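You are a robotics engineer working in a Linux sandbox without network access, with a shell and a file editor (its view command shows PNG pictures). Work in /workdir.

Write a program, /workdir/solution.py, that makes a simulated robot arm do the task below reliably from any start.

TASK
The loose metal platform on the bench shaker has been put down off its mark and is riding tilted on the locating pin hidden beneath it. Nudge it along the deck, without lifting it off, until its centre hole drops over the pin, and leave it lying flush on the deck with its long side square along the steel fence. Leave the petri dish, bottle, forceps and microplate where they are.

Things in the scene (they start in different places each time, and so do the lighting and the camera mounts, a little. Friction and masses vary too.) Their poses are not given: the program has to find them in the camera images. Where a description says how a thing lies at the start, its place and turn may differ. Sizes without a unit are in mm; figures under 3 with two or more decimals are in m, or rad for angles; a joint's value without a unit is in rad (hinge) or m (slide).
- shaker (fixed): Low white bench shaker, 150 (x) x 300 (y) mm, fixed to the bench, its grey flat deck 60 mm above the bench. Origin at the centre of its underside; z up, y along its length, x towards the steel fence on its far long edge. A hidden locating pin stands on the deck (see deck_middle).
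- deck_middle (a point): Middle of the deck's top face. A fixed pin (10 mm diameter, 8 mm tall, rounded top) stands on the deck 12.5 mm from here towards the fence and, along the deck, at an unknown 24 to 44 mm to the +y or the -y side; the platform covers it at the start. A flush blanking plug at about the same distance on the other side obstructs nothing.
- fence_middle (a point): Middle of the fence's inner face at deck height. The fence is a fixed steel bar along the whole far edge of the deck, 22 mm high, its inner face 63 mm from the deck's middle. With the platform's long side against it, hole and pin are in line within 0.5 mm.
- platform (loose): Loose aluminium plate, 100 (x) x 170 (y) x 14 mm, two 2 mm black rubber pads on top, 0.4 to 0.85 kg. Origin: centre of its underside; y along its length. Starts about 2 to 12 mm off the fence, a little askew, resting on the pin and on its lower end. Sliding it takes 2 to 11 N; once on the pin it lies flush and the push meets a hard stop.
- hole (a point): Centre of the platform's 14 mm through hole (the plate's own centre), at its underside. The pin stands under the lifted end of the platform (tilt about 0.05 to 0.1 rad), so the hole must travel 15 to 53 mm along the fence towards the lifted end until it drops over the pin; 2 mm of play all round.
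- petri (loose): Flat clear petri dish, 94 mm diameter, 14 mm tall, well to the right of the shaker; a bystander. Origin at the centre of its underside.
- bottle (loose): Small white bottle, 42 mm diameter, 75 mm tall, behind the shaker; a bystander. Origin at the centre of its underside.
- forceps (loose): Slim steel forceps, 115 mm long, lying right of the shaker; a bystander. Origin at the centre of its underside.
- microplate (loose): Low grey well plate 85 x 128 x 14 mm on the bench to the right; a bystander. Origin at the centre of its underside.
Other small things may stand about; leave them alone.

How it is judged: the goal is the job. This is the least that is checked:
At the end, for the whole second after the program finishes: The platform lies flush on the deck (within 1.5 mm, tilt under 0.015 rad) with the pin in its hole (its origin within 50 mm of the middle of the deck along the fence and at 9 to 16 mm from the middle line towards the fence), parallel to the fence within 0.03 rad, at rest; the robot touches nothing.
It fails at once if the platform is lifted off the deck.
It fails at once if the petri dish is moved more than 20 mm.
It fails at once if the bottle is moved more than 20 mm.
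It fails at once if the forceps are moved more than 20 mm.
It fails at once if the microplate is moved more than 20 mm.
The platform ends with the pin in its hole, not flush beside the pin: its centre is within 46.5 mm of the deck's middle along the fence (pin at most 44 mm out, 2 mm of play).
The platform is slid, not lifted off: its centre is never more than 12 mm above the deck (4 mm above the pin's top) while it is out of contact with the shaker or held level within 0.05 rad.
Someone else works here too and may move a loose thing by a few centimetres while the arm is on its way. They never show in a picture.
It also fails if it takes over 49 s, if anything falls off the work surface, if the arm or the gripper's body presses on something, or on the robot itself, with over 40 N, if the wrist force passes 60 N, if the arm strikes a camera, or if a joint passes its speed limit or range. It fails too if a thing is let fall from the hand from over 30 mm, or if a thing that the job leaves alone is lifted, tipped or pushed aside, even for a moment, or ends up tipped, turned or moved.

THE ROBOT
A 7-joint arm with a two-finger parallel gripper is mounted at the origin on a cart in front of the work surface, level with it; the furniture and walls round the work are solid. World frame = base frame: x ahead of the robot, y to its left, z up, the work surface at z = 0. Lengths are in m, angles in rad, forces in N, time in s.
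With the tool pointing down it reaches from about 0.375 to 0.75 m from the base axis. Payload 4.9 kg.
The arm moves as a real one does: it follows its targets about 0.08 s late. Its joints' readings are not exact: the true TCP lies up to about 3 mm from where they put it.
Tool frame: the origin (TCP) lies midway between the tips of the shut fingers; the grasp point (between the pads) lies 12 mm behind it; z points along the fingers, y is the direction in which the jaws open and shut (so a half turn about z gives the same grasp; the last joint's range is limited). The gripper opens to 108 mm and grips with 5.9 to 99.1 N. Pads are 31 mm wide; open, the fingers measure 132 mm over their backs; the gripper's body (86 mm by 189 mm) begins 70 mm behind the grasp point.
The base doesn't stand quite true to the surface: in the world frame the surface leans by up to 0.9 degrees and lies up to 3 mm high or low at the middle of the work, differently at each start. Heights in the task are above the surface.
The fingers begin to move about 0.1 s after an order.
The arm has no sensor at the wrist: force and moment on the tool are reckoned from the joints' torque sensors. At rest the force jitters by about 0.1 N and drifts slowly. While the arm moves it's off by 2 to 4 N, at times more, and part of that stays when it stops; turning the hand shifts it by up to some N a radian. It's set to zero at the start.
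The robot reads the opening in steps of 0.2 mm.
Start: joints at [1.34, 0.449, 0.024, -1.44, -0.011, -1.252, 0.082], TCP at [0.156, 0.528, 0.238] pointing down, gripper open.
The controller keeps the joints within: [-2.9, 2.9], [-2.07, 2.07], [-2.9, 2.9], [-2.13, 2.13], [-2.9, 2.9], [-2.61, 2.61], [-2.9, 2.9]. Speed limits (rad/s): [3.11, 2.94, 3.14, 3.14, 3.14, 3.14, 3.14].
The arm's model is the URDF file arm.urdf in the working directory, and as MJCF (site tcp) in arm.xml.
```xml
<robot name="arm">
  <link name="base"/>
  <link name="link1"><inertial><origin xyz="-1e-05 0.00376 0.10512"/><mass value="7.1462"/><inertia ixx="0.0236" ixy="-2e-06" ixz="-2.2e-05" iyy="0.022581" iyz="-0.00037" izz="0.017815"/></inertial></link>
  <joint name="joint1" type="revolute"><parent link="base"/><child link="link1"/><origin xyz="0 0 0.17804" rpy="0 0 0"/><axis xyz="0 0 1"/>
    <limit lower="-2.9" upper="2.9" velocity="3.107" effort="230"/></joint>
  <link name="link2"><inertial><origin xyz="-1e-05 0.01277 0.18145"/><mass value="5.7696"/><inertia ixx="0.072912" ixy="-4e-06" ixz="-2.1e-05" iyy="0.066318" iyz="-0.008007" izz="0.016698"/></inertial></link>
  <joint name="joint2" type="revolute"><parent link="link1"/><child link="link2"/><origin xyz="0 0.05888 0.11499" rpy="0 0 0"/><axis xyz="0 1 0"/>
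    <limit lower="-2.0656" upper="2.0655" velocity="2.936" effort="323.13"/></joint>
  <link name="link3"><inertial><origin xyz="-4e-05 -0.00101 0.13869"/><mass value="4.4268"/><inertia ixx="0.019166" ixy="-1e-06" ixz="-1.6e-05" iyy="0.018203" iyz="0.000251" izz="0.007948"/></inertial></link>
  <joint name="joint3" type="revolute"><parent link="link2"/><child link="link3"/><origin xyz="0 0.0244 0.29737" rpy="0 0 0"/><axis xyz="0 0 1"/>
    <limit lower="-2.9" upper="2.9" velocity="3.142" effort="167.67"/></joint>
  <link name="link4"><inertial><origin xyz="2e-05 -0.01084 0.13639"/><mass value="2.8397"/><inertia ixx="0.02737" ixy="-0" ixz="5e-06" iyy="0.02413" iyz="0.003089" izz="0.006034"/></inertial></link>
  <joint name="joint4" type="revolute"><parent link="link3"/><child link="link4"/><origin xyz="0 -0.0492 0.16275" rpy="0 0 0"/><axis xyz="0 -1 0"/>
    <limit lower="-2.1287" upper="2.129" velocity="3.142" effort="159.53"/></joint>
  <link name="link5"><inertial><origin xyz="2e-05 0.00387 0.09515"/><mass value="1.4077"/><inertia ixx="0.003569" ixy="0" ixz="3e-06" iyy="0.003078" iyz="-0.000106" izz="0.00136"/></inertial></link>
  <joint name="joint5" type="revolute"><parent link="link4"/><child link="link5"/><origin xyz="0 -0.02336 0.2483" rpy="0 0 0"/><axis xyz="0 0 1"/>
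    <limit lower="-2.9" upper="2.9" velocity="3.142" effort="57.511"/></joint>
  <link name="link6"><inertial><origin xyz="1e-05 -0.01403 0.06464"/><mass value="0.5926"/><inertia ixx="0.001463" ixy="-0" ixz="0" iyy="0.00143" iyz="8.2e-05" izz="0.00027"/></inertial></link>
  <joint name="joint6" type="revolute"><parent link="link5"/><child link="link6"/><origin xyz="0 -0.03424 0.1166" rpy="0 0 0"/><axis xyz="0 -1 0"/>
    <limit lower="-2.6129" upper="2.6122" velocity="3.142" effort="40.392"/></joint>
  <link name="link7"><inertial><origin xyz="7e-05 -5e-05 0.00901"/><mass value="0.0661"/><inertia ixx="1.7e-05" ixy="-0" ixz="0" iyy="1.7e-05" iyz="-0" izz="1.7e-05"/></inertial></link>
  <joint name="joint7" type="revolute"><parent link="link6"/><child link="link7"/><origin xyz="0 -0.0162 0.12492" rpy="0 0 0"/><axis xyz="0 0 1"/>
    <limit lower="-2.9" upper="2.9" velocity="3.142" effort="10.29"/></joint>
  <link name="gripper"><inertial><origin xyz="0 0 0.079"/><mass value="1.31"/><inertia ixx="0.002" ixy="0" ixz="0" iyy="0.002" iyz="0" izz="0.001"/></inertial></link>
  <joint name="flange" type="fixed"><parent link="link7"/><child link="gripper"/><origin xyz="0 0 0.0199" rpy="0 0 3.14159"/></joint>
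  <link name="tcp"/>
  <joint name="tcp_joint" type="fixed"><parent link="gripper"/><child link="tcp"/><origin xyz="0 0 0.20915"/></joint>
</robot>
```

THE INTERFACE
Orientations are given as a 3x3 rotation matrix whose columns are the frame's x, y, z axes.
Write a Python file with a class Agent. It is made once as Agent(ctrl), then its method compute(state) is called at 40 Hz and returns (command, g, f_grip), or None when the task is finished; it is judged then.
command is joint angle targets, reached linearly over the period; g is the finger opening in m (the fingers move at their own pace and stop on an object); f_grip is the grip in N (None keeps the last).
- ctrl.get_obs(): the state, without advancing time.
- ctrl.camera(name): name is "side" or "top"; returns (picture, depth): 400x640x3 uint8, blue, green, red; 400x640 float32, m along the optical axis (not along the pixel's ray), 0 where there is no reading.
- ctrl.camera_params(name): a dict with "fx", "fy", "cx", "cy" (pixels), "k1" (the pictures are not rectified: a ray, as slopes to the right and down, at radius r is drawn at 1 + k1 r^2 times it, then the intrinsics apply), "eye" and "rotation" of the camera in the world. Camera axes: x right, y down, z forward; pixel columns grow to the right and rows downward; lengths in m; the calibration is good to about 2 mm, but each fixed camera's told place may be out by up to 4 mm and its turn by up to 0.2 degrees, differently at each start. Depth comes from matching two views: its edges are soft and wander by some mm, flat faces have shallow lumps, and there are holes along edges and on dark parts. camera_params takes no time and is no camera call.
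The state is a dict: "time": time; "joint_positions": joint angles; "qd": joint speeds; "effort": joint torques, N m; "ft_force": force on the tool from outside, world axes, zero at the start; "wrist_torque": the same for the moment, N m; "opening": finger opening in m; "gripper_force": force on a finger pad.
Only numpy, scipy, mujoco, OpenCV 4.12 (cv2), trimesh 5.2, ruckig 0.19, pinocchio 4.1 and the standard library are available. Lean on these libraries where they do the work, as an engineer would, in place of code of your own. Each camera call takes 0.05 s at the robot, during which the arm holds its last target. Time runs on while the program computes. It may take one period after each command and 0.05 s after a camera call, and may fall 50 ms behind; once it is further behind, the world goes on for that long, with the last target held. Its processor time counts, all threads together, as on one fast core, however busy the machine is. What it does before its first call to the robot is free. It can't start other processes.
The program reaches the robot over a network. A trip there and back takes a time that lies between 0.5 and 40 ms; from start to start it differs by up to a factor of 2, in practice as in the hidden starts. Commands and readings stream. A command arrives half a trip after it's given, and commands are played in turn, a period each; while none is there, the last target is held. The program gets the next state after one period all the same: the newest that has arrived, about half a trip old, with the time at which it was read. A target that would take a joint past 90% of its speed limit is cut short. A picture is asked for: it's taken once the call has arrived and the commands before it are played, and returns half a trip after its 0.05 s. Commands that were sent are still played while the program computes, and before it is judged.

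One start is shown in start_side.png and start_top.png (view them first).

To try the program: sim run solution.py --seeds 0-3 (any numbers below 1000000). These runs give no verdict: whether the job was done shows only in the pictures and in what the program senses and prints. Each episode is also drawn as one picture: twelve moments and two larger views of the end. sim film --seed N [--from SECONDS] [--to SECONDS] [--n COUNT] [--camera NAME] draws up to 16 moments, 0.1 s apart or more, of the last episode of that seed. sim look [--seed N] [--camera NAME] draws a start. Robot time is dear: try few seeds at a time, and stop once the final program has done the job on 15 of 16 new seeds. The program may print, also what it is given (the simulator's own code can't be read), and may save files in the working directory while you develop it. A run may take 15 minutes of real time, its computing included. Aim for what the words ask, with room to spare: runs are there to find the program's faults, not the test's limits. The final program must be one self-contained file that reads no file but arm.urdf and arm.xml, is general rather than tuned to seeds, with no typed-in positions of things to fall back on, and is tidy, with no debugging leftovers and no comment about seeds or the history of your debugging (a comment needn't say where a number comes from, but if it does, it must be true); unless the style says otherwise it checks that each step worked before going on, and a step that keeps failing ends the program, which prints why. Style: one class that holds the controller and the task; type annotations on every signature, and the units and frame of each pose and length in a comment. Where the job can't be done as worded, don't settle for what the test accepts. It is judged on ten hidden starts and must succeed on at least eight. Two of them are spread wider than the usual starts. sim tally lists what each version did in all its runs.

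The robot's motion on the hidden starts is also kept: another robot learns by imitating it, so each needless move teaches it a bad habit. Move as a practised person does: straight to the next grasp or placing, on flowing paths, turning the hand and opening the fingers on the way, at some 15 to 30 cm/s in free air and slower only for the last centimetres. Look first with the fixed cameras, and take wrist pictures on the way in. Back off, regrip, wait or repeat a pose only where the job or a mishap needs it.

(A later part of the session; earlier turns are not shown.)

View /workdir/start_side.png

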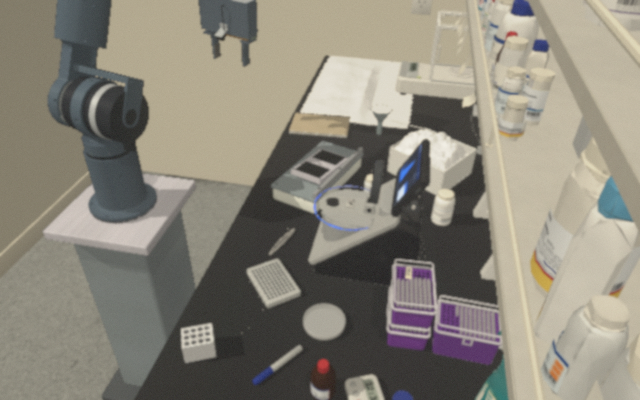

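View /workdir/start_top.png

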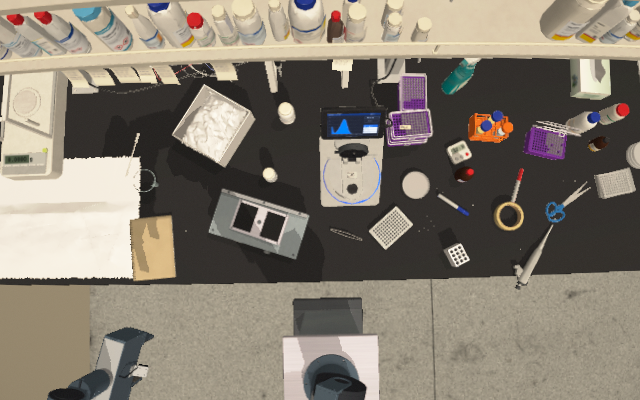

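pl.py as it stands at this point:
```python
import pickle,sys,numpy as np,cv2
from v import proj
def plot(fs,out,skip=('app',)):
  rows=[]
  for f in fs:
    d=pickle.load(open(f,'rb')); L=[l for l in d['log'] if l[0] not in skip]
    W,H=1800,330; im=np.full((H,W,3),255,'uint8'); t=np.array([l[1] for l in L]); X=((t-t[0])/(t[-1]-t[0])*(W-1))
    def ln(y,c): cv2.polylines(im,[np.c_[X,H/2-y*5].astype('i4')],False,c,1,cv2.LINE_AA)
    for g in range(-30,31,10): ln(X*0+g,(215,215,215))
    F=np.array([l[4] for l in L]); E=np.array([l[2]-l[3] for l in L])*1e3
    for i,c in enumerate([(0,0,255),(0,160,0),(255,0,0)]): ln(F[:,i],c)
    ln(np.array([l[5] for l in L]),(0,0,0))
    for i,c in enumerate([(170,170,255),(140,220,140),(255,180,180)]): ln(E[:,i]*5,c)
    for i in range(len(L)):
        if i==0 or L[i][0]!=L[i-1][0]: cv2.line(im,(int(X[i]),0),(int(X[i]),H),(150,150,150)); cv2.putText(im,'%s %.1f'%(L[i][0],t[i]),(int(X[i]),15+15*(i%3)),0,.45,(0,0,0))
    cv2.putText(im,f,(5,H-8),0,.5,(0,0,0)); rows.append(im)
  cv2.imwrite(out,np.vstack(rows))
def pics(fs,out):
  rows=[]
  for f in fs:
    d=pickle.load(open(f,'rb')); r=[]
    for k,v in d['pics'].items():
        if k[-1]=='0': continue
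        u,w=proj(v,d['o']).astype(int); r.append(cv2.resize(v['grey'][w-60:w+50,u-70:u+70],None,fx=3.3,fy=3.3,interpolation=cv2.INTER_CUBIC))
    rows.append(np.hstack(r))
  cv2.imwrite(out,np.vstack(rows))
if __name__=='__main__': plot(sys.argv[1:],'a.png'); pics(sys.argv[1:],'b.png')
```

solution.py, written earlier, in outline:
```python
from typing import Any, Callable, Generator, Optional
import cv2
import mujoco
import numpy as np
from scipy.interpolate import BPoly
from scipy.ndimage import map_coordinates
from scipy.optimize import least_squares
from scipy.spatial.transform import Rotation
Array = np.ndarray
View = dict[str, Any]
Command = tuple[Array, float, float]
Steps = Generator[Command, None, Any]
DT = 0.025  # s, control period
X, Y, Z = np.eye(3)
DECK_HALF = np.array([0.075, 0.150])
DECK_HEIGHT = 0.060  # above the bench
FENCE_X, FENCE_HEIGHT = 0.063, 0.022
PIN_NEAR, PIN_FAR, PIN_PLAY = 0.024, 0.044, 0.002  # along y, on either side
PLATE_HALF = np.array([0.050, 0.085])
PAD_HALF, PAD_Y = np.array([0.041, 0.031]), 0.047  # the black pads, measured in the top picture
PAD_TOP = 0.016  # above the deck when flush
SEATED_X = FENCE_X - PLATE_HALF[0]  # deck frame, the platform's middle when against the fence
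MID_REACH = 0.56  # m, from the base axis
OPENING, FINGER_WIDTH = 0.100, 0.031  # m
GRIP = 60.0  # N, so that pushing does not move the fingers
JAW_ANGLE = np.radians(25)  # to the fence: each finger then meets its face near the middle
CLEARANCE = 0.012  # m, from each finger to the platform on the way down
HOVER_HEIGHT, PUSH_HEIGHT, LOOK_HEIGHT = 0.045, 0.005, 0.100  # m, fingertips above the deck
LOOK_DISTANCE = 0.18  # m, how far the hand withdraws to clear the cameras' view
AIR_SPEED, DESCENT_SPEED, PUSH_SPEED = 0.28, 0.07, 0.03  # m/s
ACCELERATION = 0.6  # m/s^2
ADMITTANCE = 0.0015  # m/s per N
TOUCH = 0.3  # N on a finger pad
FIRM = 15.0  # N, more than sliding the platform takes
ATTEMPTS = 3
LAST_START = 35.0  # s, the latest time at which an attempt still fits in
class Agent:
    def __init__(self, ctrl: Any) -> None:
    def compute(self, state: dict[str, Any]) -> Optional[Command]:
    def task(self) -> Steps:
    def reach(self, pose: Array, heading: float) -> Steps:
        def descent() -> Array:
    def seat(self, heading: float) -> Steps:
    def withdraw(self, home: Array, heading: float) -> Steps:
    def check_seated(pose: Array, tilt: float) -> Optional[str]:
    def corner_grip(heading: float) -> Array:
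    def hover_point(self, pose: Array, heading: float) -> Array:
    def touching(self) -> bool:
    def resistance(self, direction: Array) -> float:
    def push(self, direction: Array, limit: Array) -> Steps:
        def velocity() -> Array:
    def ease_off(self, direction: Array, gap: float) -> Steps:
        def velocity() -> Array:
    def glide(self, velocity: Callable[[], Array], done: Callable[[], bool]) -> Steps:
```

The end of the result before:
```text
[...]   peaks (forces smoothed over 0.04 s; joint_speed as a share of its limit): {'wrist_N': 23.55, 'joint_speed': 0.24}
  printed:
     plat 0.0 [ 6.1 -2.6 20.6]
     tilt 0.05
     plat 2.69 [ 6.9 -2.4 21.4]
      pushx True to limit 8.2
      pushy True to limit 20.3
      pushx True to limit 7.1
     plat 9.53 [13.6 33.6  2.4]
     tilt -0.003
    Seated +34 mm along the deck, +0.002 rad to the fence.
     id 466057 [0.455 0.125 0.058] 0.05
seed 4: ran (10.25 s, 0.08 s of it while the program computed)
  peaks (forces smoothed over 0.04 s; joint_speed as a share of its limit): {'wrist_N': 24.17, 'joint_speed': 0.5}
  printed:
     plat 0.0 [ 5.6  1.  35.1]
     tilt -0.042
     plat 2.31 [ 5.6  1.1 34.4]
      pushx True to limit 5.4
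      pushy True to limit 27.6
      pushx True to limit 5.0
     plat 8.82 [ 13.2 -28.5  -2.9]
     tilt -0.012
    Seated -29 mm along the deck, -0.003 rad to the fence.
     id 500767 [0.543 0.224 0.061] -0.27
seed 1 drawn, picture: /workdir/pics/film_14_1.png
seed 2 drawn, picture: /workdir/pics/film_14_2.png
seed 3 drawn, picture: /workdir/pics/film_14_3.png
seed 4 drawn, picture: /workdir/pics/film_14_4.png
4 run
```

```bash
cd /workdir; cat > t2.py <<'E'
import pickle,glob,time,numpy as np
from solution import *
from t1c import C
np.set_printoptions(precision=4,suppress=True)
def tilt(a,side,pose):
    p=a.find_platform(side); eye=a.to_deck(side['eye']); hs=[];sh=[]
    for y in(-PAD_Y,PAD_Y):
        c=a.place(p,y*Y); q,s=a.fit_edges(side,np.r_[c[:2],p[2]],*a.outline(PAD_HALF,0,PAD_TOP,.003)); sh.append(round(s,2))
        true=a.place(pose,y*Y+PAD_TOP*Z); ray=true-eye
        hs.append(-(q[:2]-true[:2])@ray[:2]/(ray[:2]@ray[:2])*ray[2])
    return round((hs[1]-hs[0])/2/PAD_Y,4),sh,np.array(hs)
for f in sorted(glob.glob('data/c*.pkl')):
    c=C(pickle.load(open(f,'rb'))); a=Agent(c); v=a.look(); a.find_deck(v); p,t=a.survey(v); print(f,p,round(t,3),tilt(a,v[1],p))
for f in sorted(glob.glob('data/r*.pkl')):
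    d=pickle.load(open(f,'rb')); a.deck_origin,a.deck_axes=d['o'],d['ax']
    for k in '0246':
      if 'side'+k in d['pics']:
        v=[d['pics'][n+k] for n in('top','side')]; p,t=a.survey(v); print(f,k,p,round(t,3),tilt(a,v[1],p))
E
cat > t1c.py <<'E'
class C:
    def __init__(s,d): s.d=d; s.i=0
    def camera(s,n): return s.d[n][s.i]
    def camera_params(s,n): return s.d[n+'_p']
E
python t2.py; python - <<'E'
import pl
pl.plot(['data/r%d.pkl'%i for i in(503972,466057,500767,467675)],'a.png')
pl.pics(['data/r%d.pkl'%i for i in(503972,466057,500767)],'b.png')
E
```

View /workdir/a.png

View /workdir/b.png

```text
data/c0_503972.pkl [ 0.006  -0.003  -0.0182] 0.054 (np.float64(0.0523), [np.float64(1.0), np.float64(0.97)], array([-0.0037,  0.0012]))
data/c1_467675.pkl [ 0.0043 -0.0013 -0.0084] 0.07 (np.float64(0.0516), [np.float64(1.0), np.float64(1.0)], array([0.002 , 0.0068]))
data/c2_484970.pkl [0.0034 0.0063 0.0143] -0.073 (np.float64(-0.0131), [np.float64(0.68), np.float64(0.68)], array([0.0055, 0.0043]))
data/c3_466057.pkl [ 0.0061 -0.0026  0.0206] 0.044 (np.float64(0.0493), [np.float64(1.0), np.float64(1.0)], array([-0.0017,  0.003 ]))
data/c4_462824.pkl [ 0.0047 -0.0017  0.03  ] 0.064 (np.float64(0.0555), [np.float64(1.0), np.float64(0.91)], array([0.0035, 0.0087]))
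data/c5_500767.pkl [0.0056 0.001  0.0351] -0.046 (np.float64(-0.0171), [np.float64(0.71), np.float64(0.68)], array([0.0059, 0.0043]))
data/r466057.pkl 0 [ 0.0061 -0.0026  0.0206] 0.05 (np.float64(0.0486), [np.float64(1.0), np.float64(1.0)], array([-0.0017,  0.0029]))
data/r466057.pkl 2 [0.0136 0.0336 0.0024] -0.003 (np.float64(-0.0197), [np.float64(0.86), np.float64(0.91)], array([-0.0052, -0.007 ]))
data/r467675.pkl 0 [ 0.0043 -0.0013 -0.0084] 0.068 (np.float64(0.0518), [np.float64(1.0), np.float64(1.0)], array([0.0021, 0.0069]))
data/r467675.pkl 2 [ 0.0133  0.0401 -0.0008] -0.033 (np.float64(0.0151), [np.float64(0.87), np.float64(0.74)], array([-0.0011,  0.0003]))
data/r467675.pkl 4 [ 0.0133  0.0364 -0.0014] -0.032 (np.float64(0.0102), [np.float64(0.96), np.float64(0.77)], array([-0.0005,  0.0005]))
data/r467675.pkl 6 [ 0.0134  0.0364 -0.0015] -0.025 (np.float64(0.0159), [np.float64(0.9), np.float64(0.79)], array([-0.001 ,  0.0005]))
data/r484970.pkl 0 [0.0035 0.0062 0.0146] -0.058 (np.float64(-0.0104), [np.float64(0.68), np.float64(0.65)], array([0.0018, 0.0009]))
data/r484970.pkl 2 [ 0.0127 -0.0348  0.005 ] -0.022 (np.float64(0.0046), [np.float64(0.94), np.float64(0.92)], array([-0.0037, -0.0033]))
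data/r500767.pkl 0 [0.0056 0.001  0.0351] -0.042 (np.float64(-0.0177), [np.float64(0.71), np.float64(0.69)], array([0.006 , 0.0043]))
data/r500767.pkl 2 [ 0.0132 -0.0285 -0.0029] -0.012 (np.float64(0.0017), [np.float64(0.9), np.float64(1.0)], array([-0.0012, -0.001 ]))
data/r503972.pkl 0 [ 0.006  -0.003  -0.0182] 0.056 (np.float64(0.0514), [np.float64(1.0), np.float64(0.87)], array([-0.0039,  0.001 ]))
data/r503972.pkl 2 [ 0.013   0.0342 -0.0003] -0.005 (np.float64(-0.0329), [np.float64(1.0), np.float64(0.86)], array([-0.0055, -0.0086]))
[ WARN:0@0.334] global loadsave.cpp:1063 imwrite_ Unsupported depth image for selected encoder is fallbacked to CV_8U.
```

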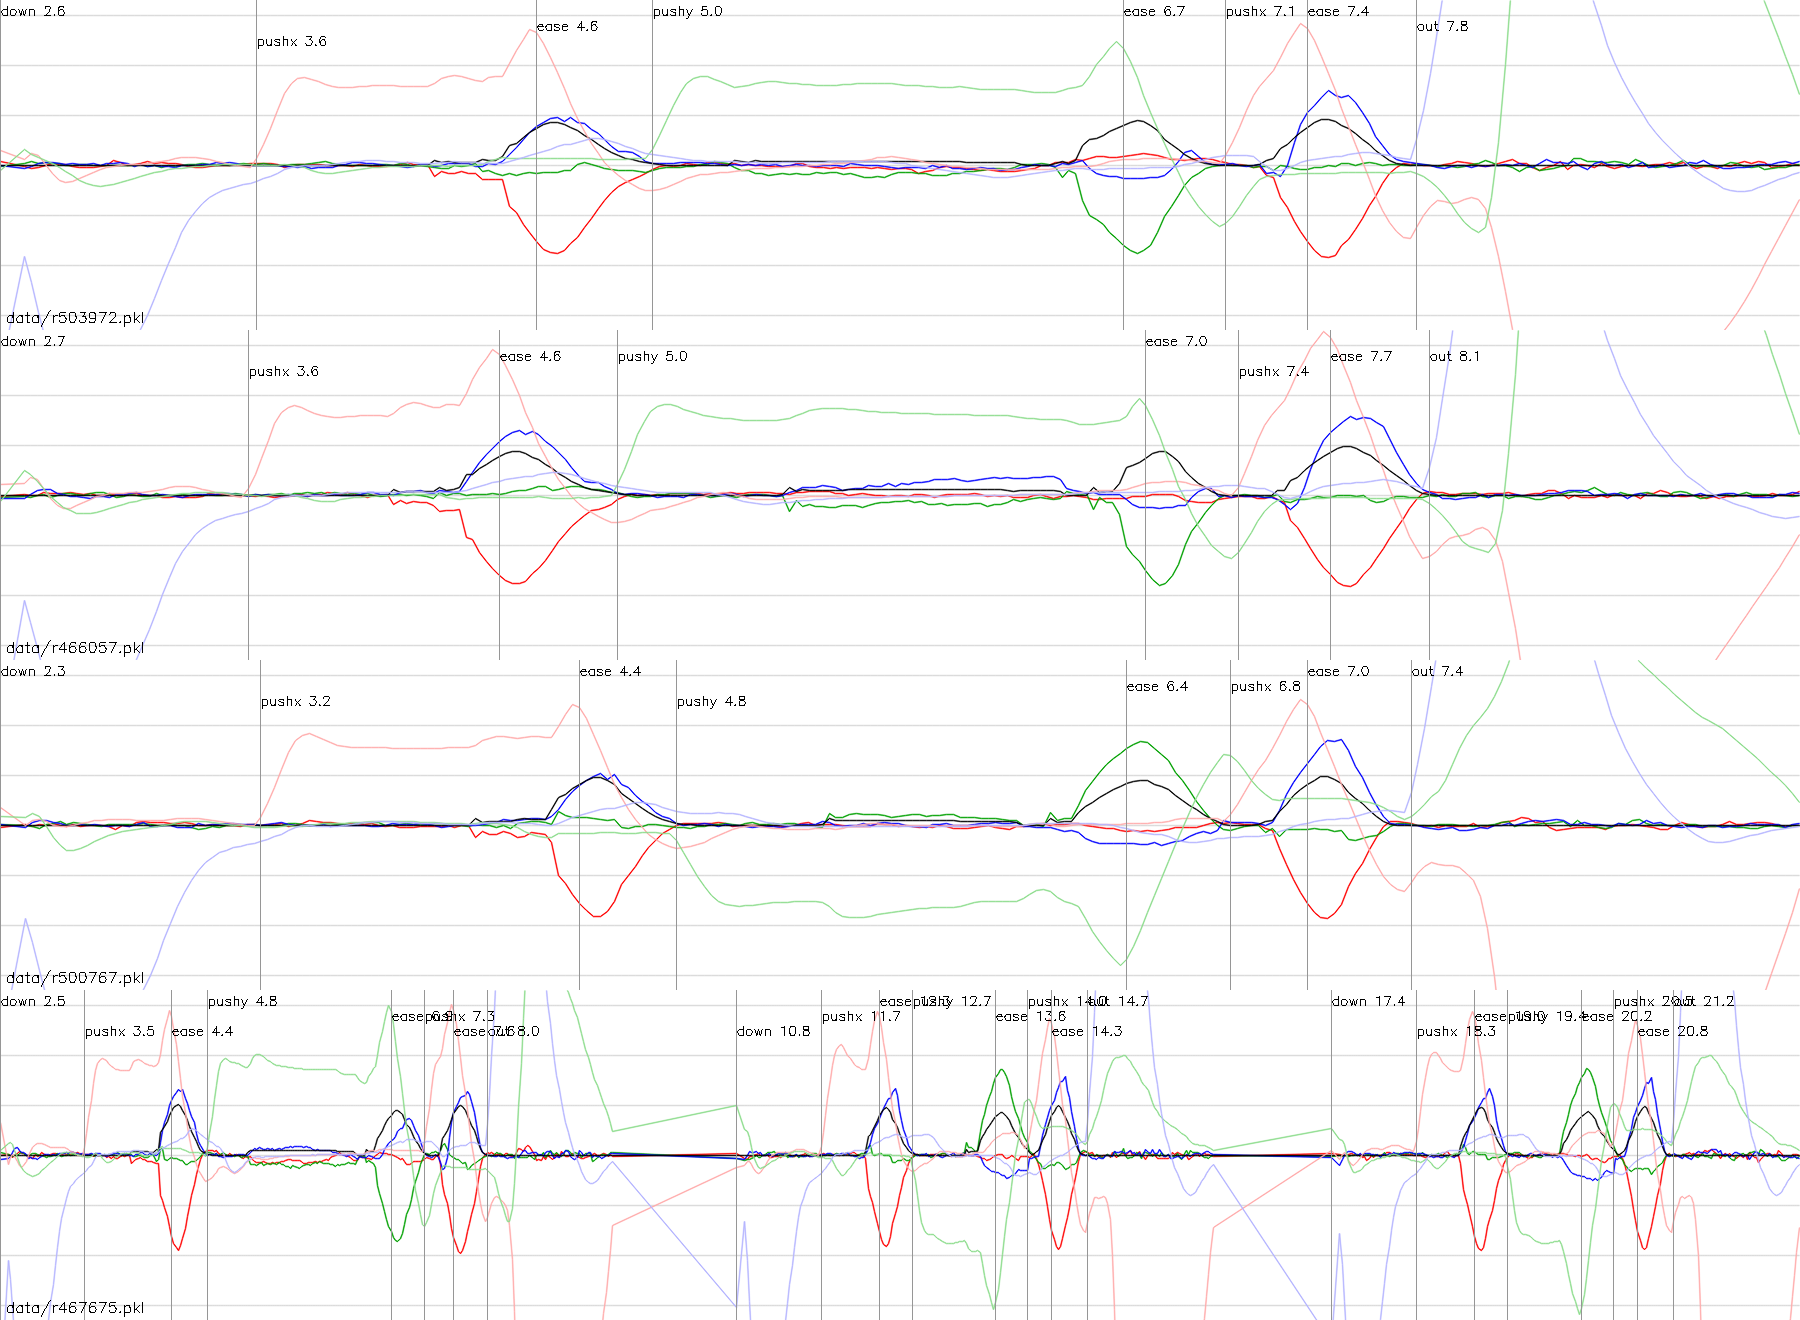

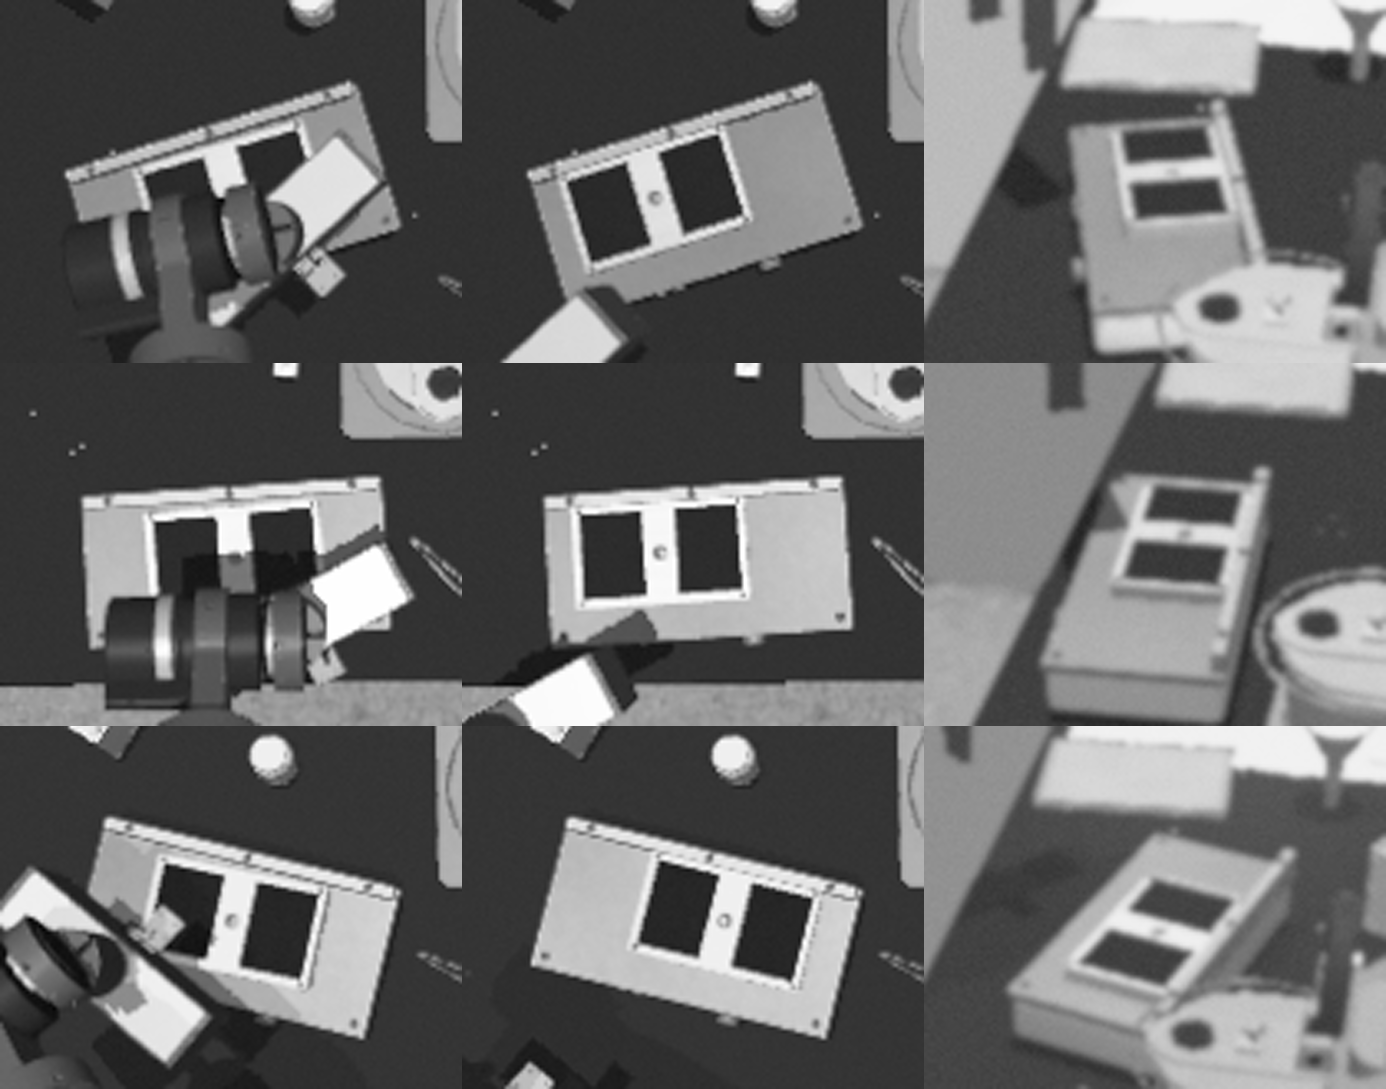

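```bash
cd /workdir; cat > t3.py <<'E'
import pickle,glob,time,numpy as np
from solution import *
from t1c import C
np.set_printoptions(precision=4,suppress=True)
def lie(a,side,pose):
    x,y=np.mgrid[-.046:.0461:.002,-.082:.0821:.002]
    from scipy.special import expit
    d=np.abs(np.stack([x,np.abs(y)-PAD_Y],-1))-PAD_HALF
    T=1-expit(-d[...,0]/.001)*expit(-d[...,1]/.002)
    def pts(p): return a.to_world(a.place(pose,np.stack([x+p[0],y,PAD_TOP+p[1]+p[2]*y],-1)))
    def res(p,keep):
        g=map_coordinates(side['grey'],a.project(side,pts(p))[0],order=1)[keep]; t=T[keep]
        return (g-g.mean())/g.std()-(t-t.mean())/t.std()
    keep=~a.sample(side,pts([0,.003,0]))[1]
    f=min((least_squares(res,[0,h,0],args=(keep,),x_scale=[1,1,15],diff_step=None,ftol=1e-4) for h in(-.004,.008)),key=lambda f:f.cost)
    return f.x, round(1-f.cost/keep.sum(),3), keep.mean().round(2)
for f in sorted(glob.glob('data/c*.pkl')):
    c=C(pickle.load(open(f,'rb'))); a=Agent(c); v=a.look(); a.find_deck(v); p,t=a.survey(v); print(f,p,round(t,3),*lie(a,v[1],p))
for f in sorted(glob.glob('data/r*.pkl')):
    d=pickle.load(open(f,'rb')); a.deck_origin,a.deck_axes=d['o'],d['ax']
    for k in '0246':
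      if 'side'+k in d['pics']:
        v=[d['pics'][n+k] for n in('top','side')]; p,t=a.survey(v); t0=time.time(); print(f,k,p,round(t,3),*lie(a,v[1],p),round(time.time()-t0,2))
E
OMP_NUM_THREADS=1 python t3.py
```

```text
data/c0_503972.pkl [ 0.006  -0.003  -0.0182] 0.054 [ 0.0044 -0.0012  0.0629] 0.972 1.0
data/c1_467675.pkl [ 0.0043 -0.0013 -0.0084] 0.07 [-0.0031  0.0038  0.0606] 0.965 1.0
data/c2_484970.pkl [0.0034 0.0063 0.0143] -0.073 [-0.0042  0.0037 -0.066 ] 0.961 1.0
data/c3_466057.pkl [ 0.0061 -0.0026  0.0206] 0.044 [0.0035 0.0012 0.056 ] 0.976 1.0
data/c4_462824.pkl [ 0.0047 -0.0017  0.03  ] 0.064 [-0.0025  0.0058  0.0631] 0.964 1.0
data/c5_500767.pkl [0.0056 0.001  0.0351] -0.046 [ 0.0004  0.0053 -0.0733] 0.964 1.0
data/r466057.pkl 0 [ 0.0061 -0.0026  0.0206] 0.05 [0.0034 0.0012 0.0558] 0.976 1.0 0.11
data/r466057.pkl 2 [0.0136 0.0336 0.0024] -0.003 [ 0.0036 -0.0043 -0.0103] 0.969 1.0 0.07
data/r467675.pkl 0 [ 0.0043 -0.0013 -0.0084] 0.068 [-0.0031  0.0039  0.061 ] 0.965 1.0 0.09
data/r467675.pkl 2 [ 0.0133  0.0401 -0.0008] -0.033 [-0.0024 -0.0007 -0.0032] 0.95 1.0 0.09
data/r467675.pkl 4 [ 0.0133  0.0364 -0.0014] -0.032 [-0.0025 -0.0006 -0.0023] 0.955 1.0 0.09
data/r467675.pkl 6 [ 0.0134  0.0364 -0.0015] -0.025 [-0.0025 -0.0007 -0.0022] 0.955 1.0 0.11
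data/r484970.pkl 0 [0.0035 0.0062 0.0146] -0.058 [-0.0041  0.0003 -0.0644] 0.962 1.0 0.15
data/r484970.pkl 2 [ 0.0127 -0.0348  0.005 ] -0.022 [-0.0051 -0.0043 -0.0156] 0.897 1.0 0.11
data/r500767.pkl 0 [0.0056 0.001  0.0351] -0.042 [ 0.0004  0.0054 -0.073 ] 0.964 1.0 0.15
data/r500767.pkl 2 [ 0.0132 -0.0285 -0.0029] -0.012 [ 0.0013 -0.      0.001 ] 0.967 1.0 0.14
data/r503972.pkl 0 [ 0.006  -0.003  -0.0182] 0.056 [ 0.0044 -0.0013  0.0622] 0.972 1.0 0.16
data/r503972.pkl 2 [ 0.013   0.0342 -0.0003] -0.005 [ 0.0047 -0.0064 -0.0042] 0.963 1.0 0.14
```

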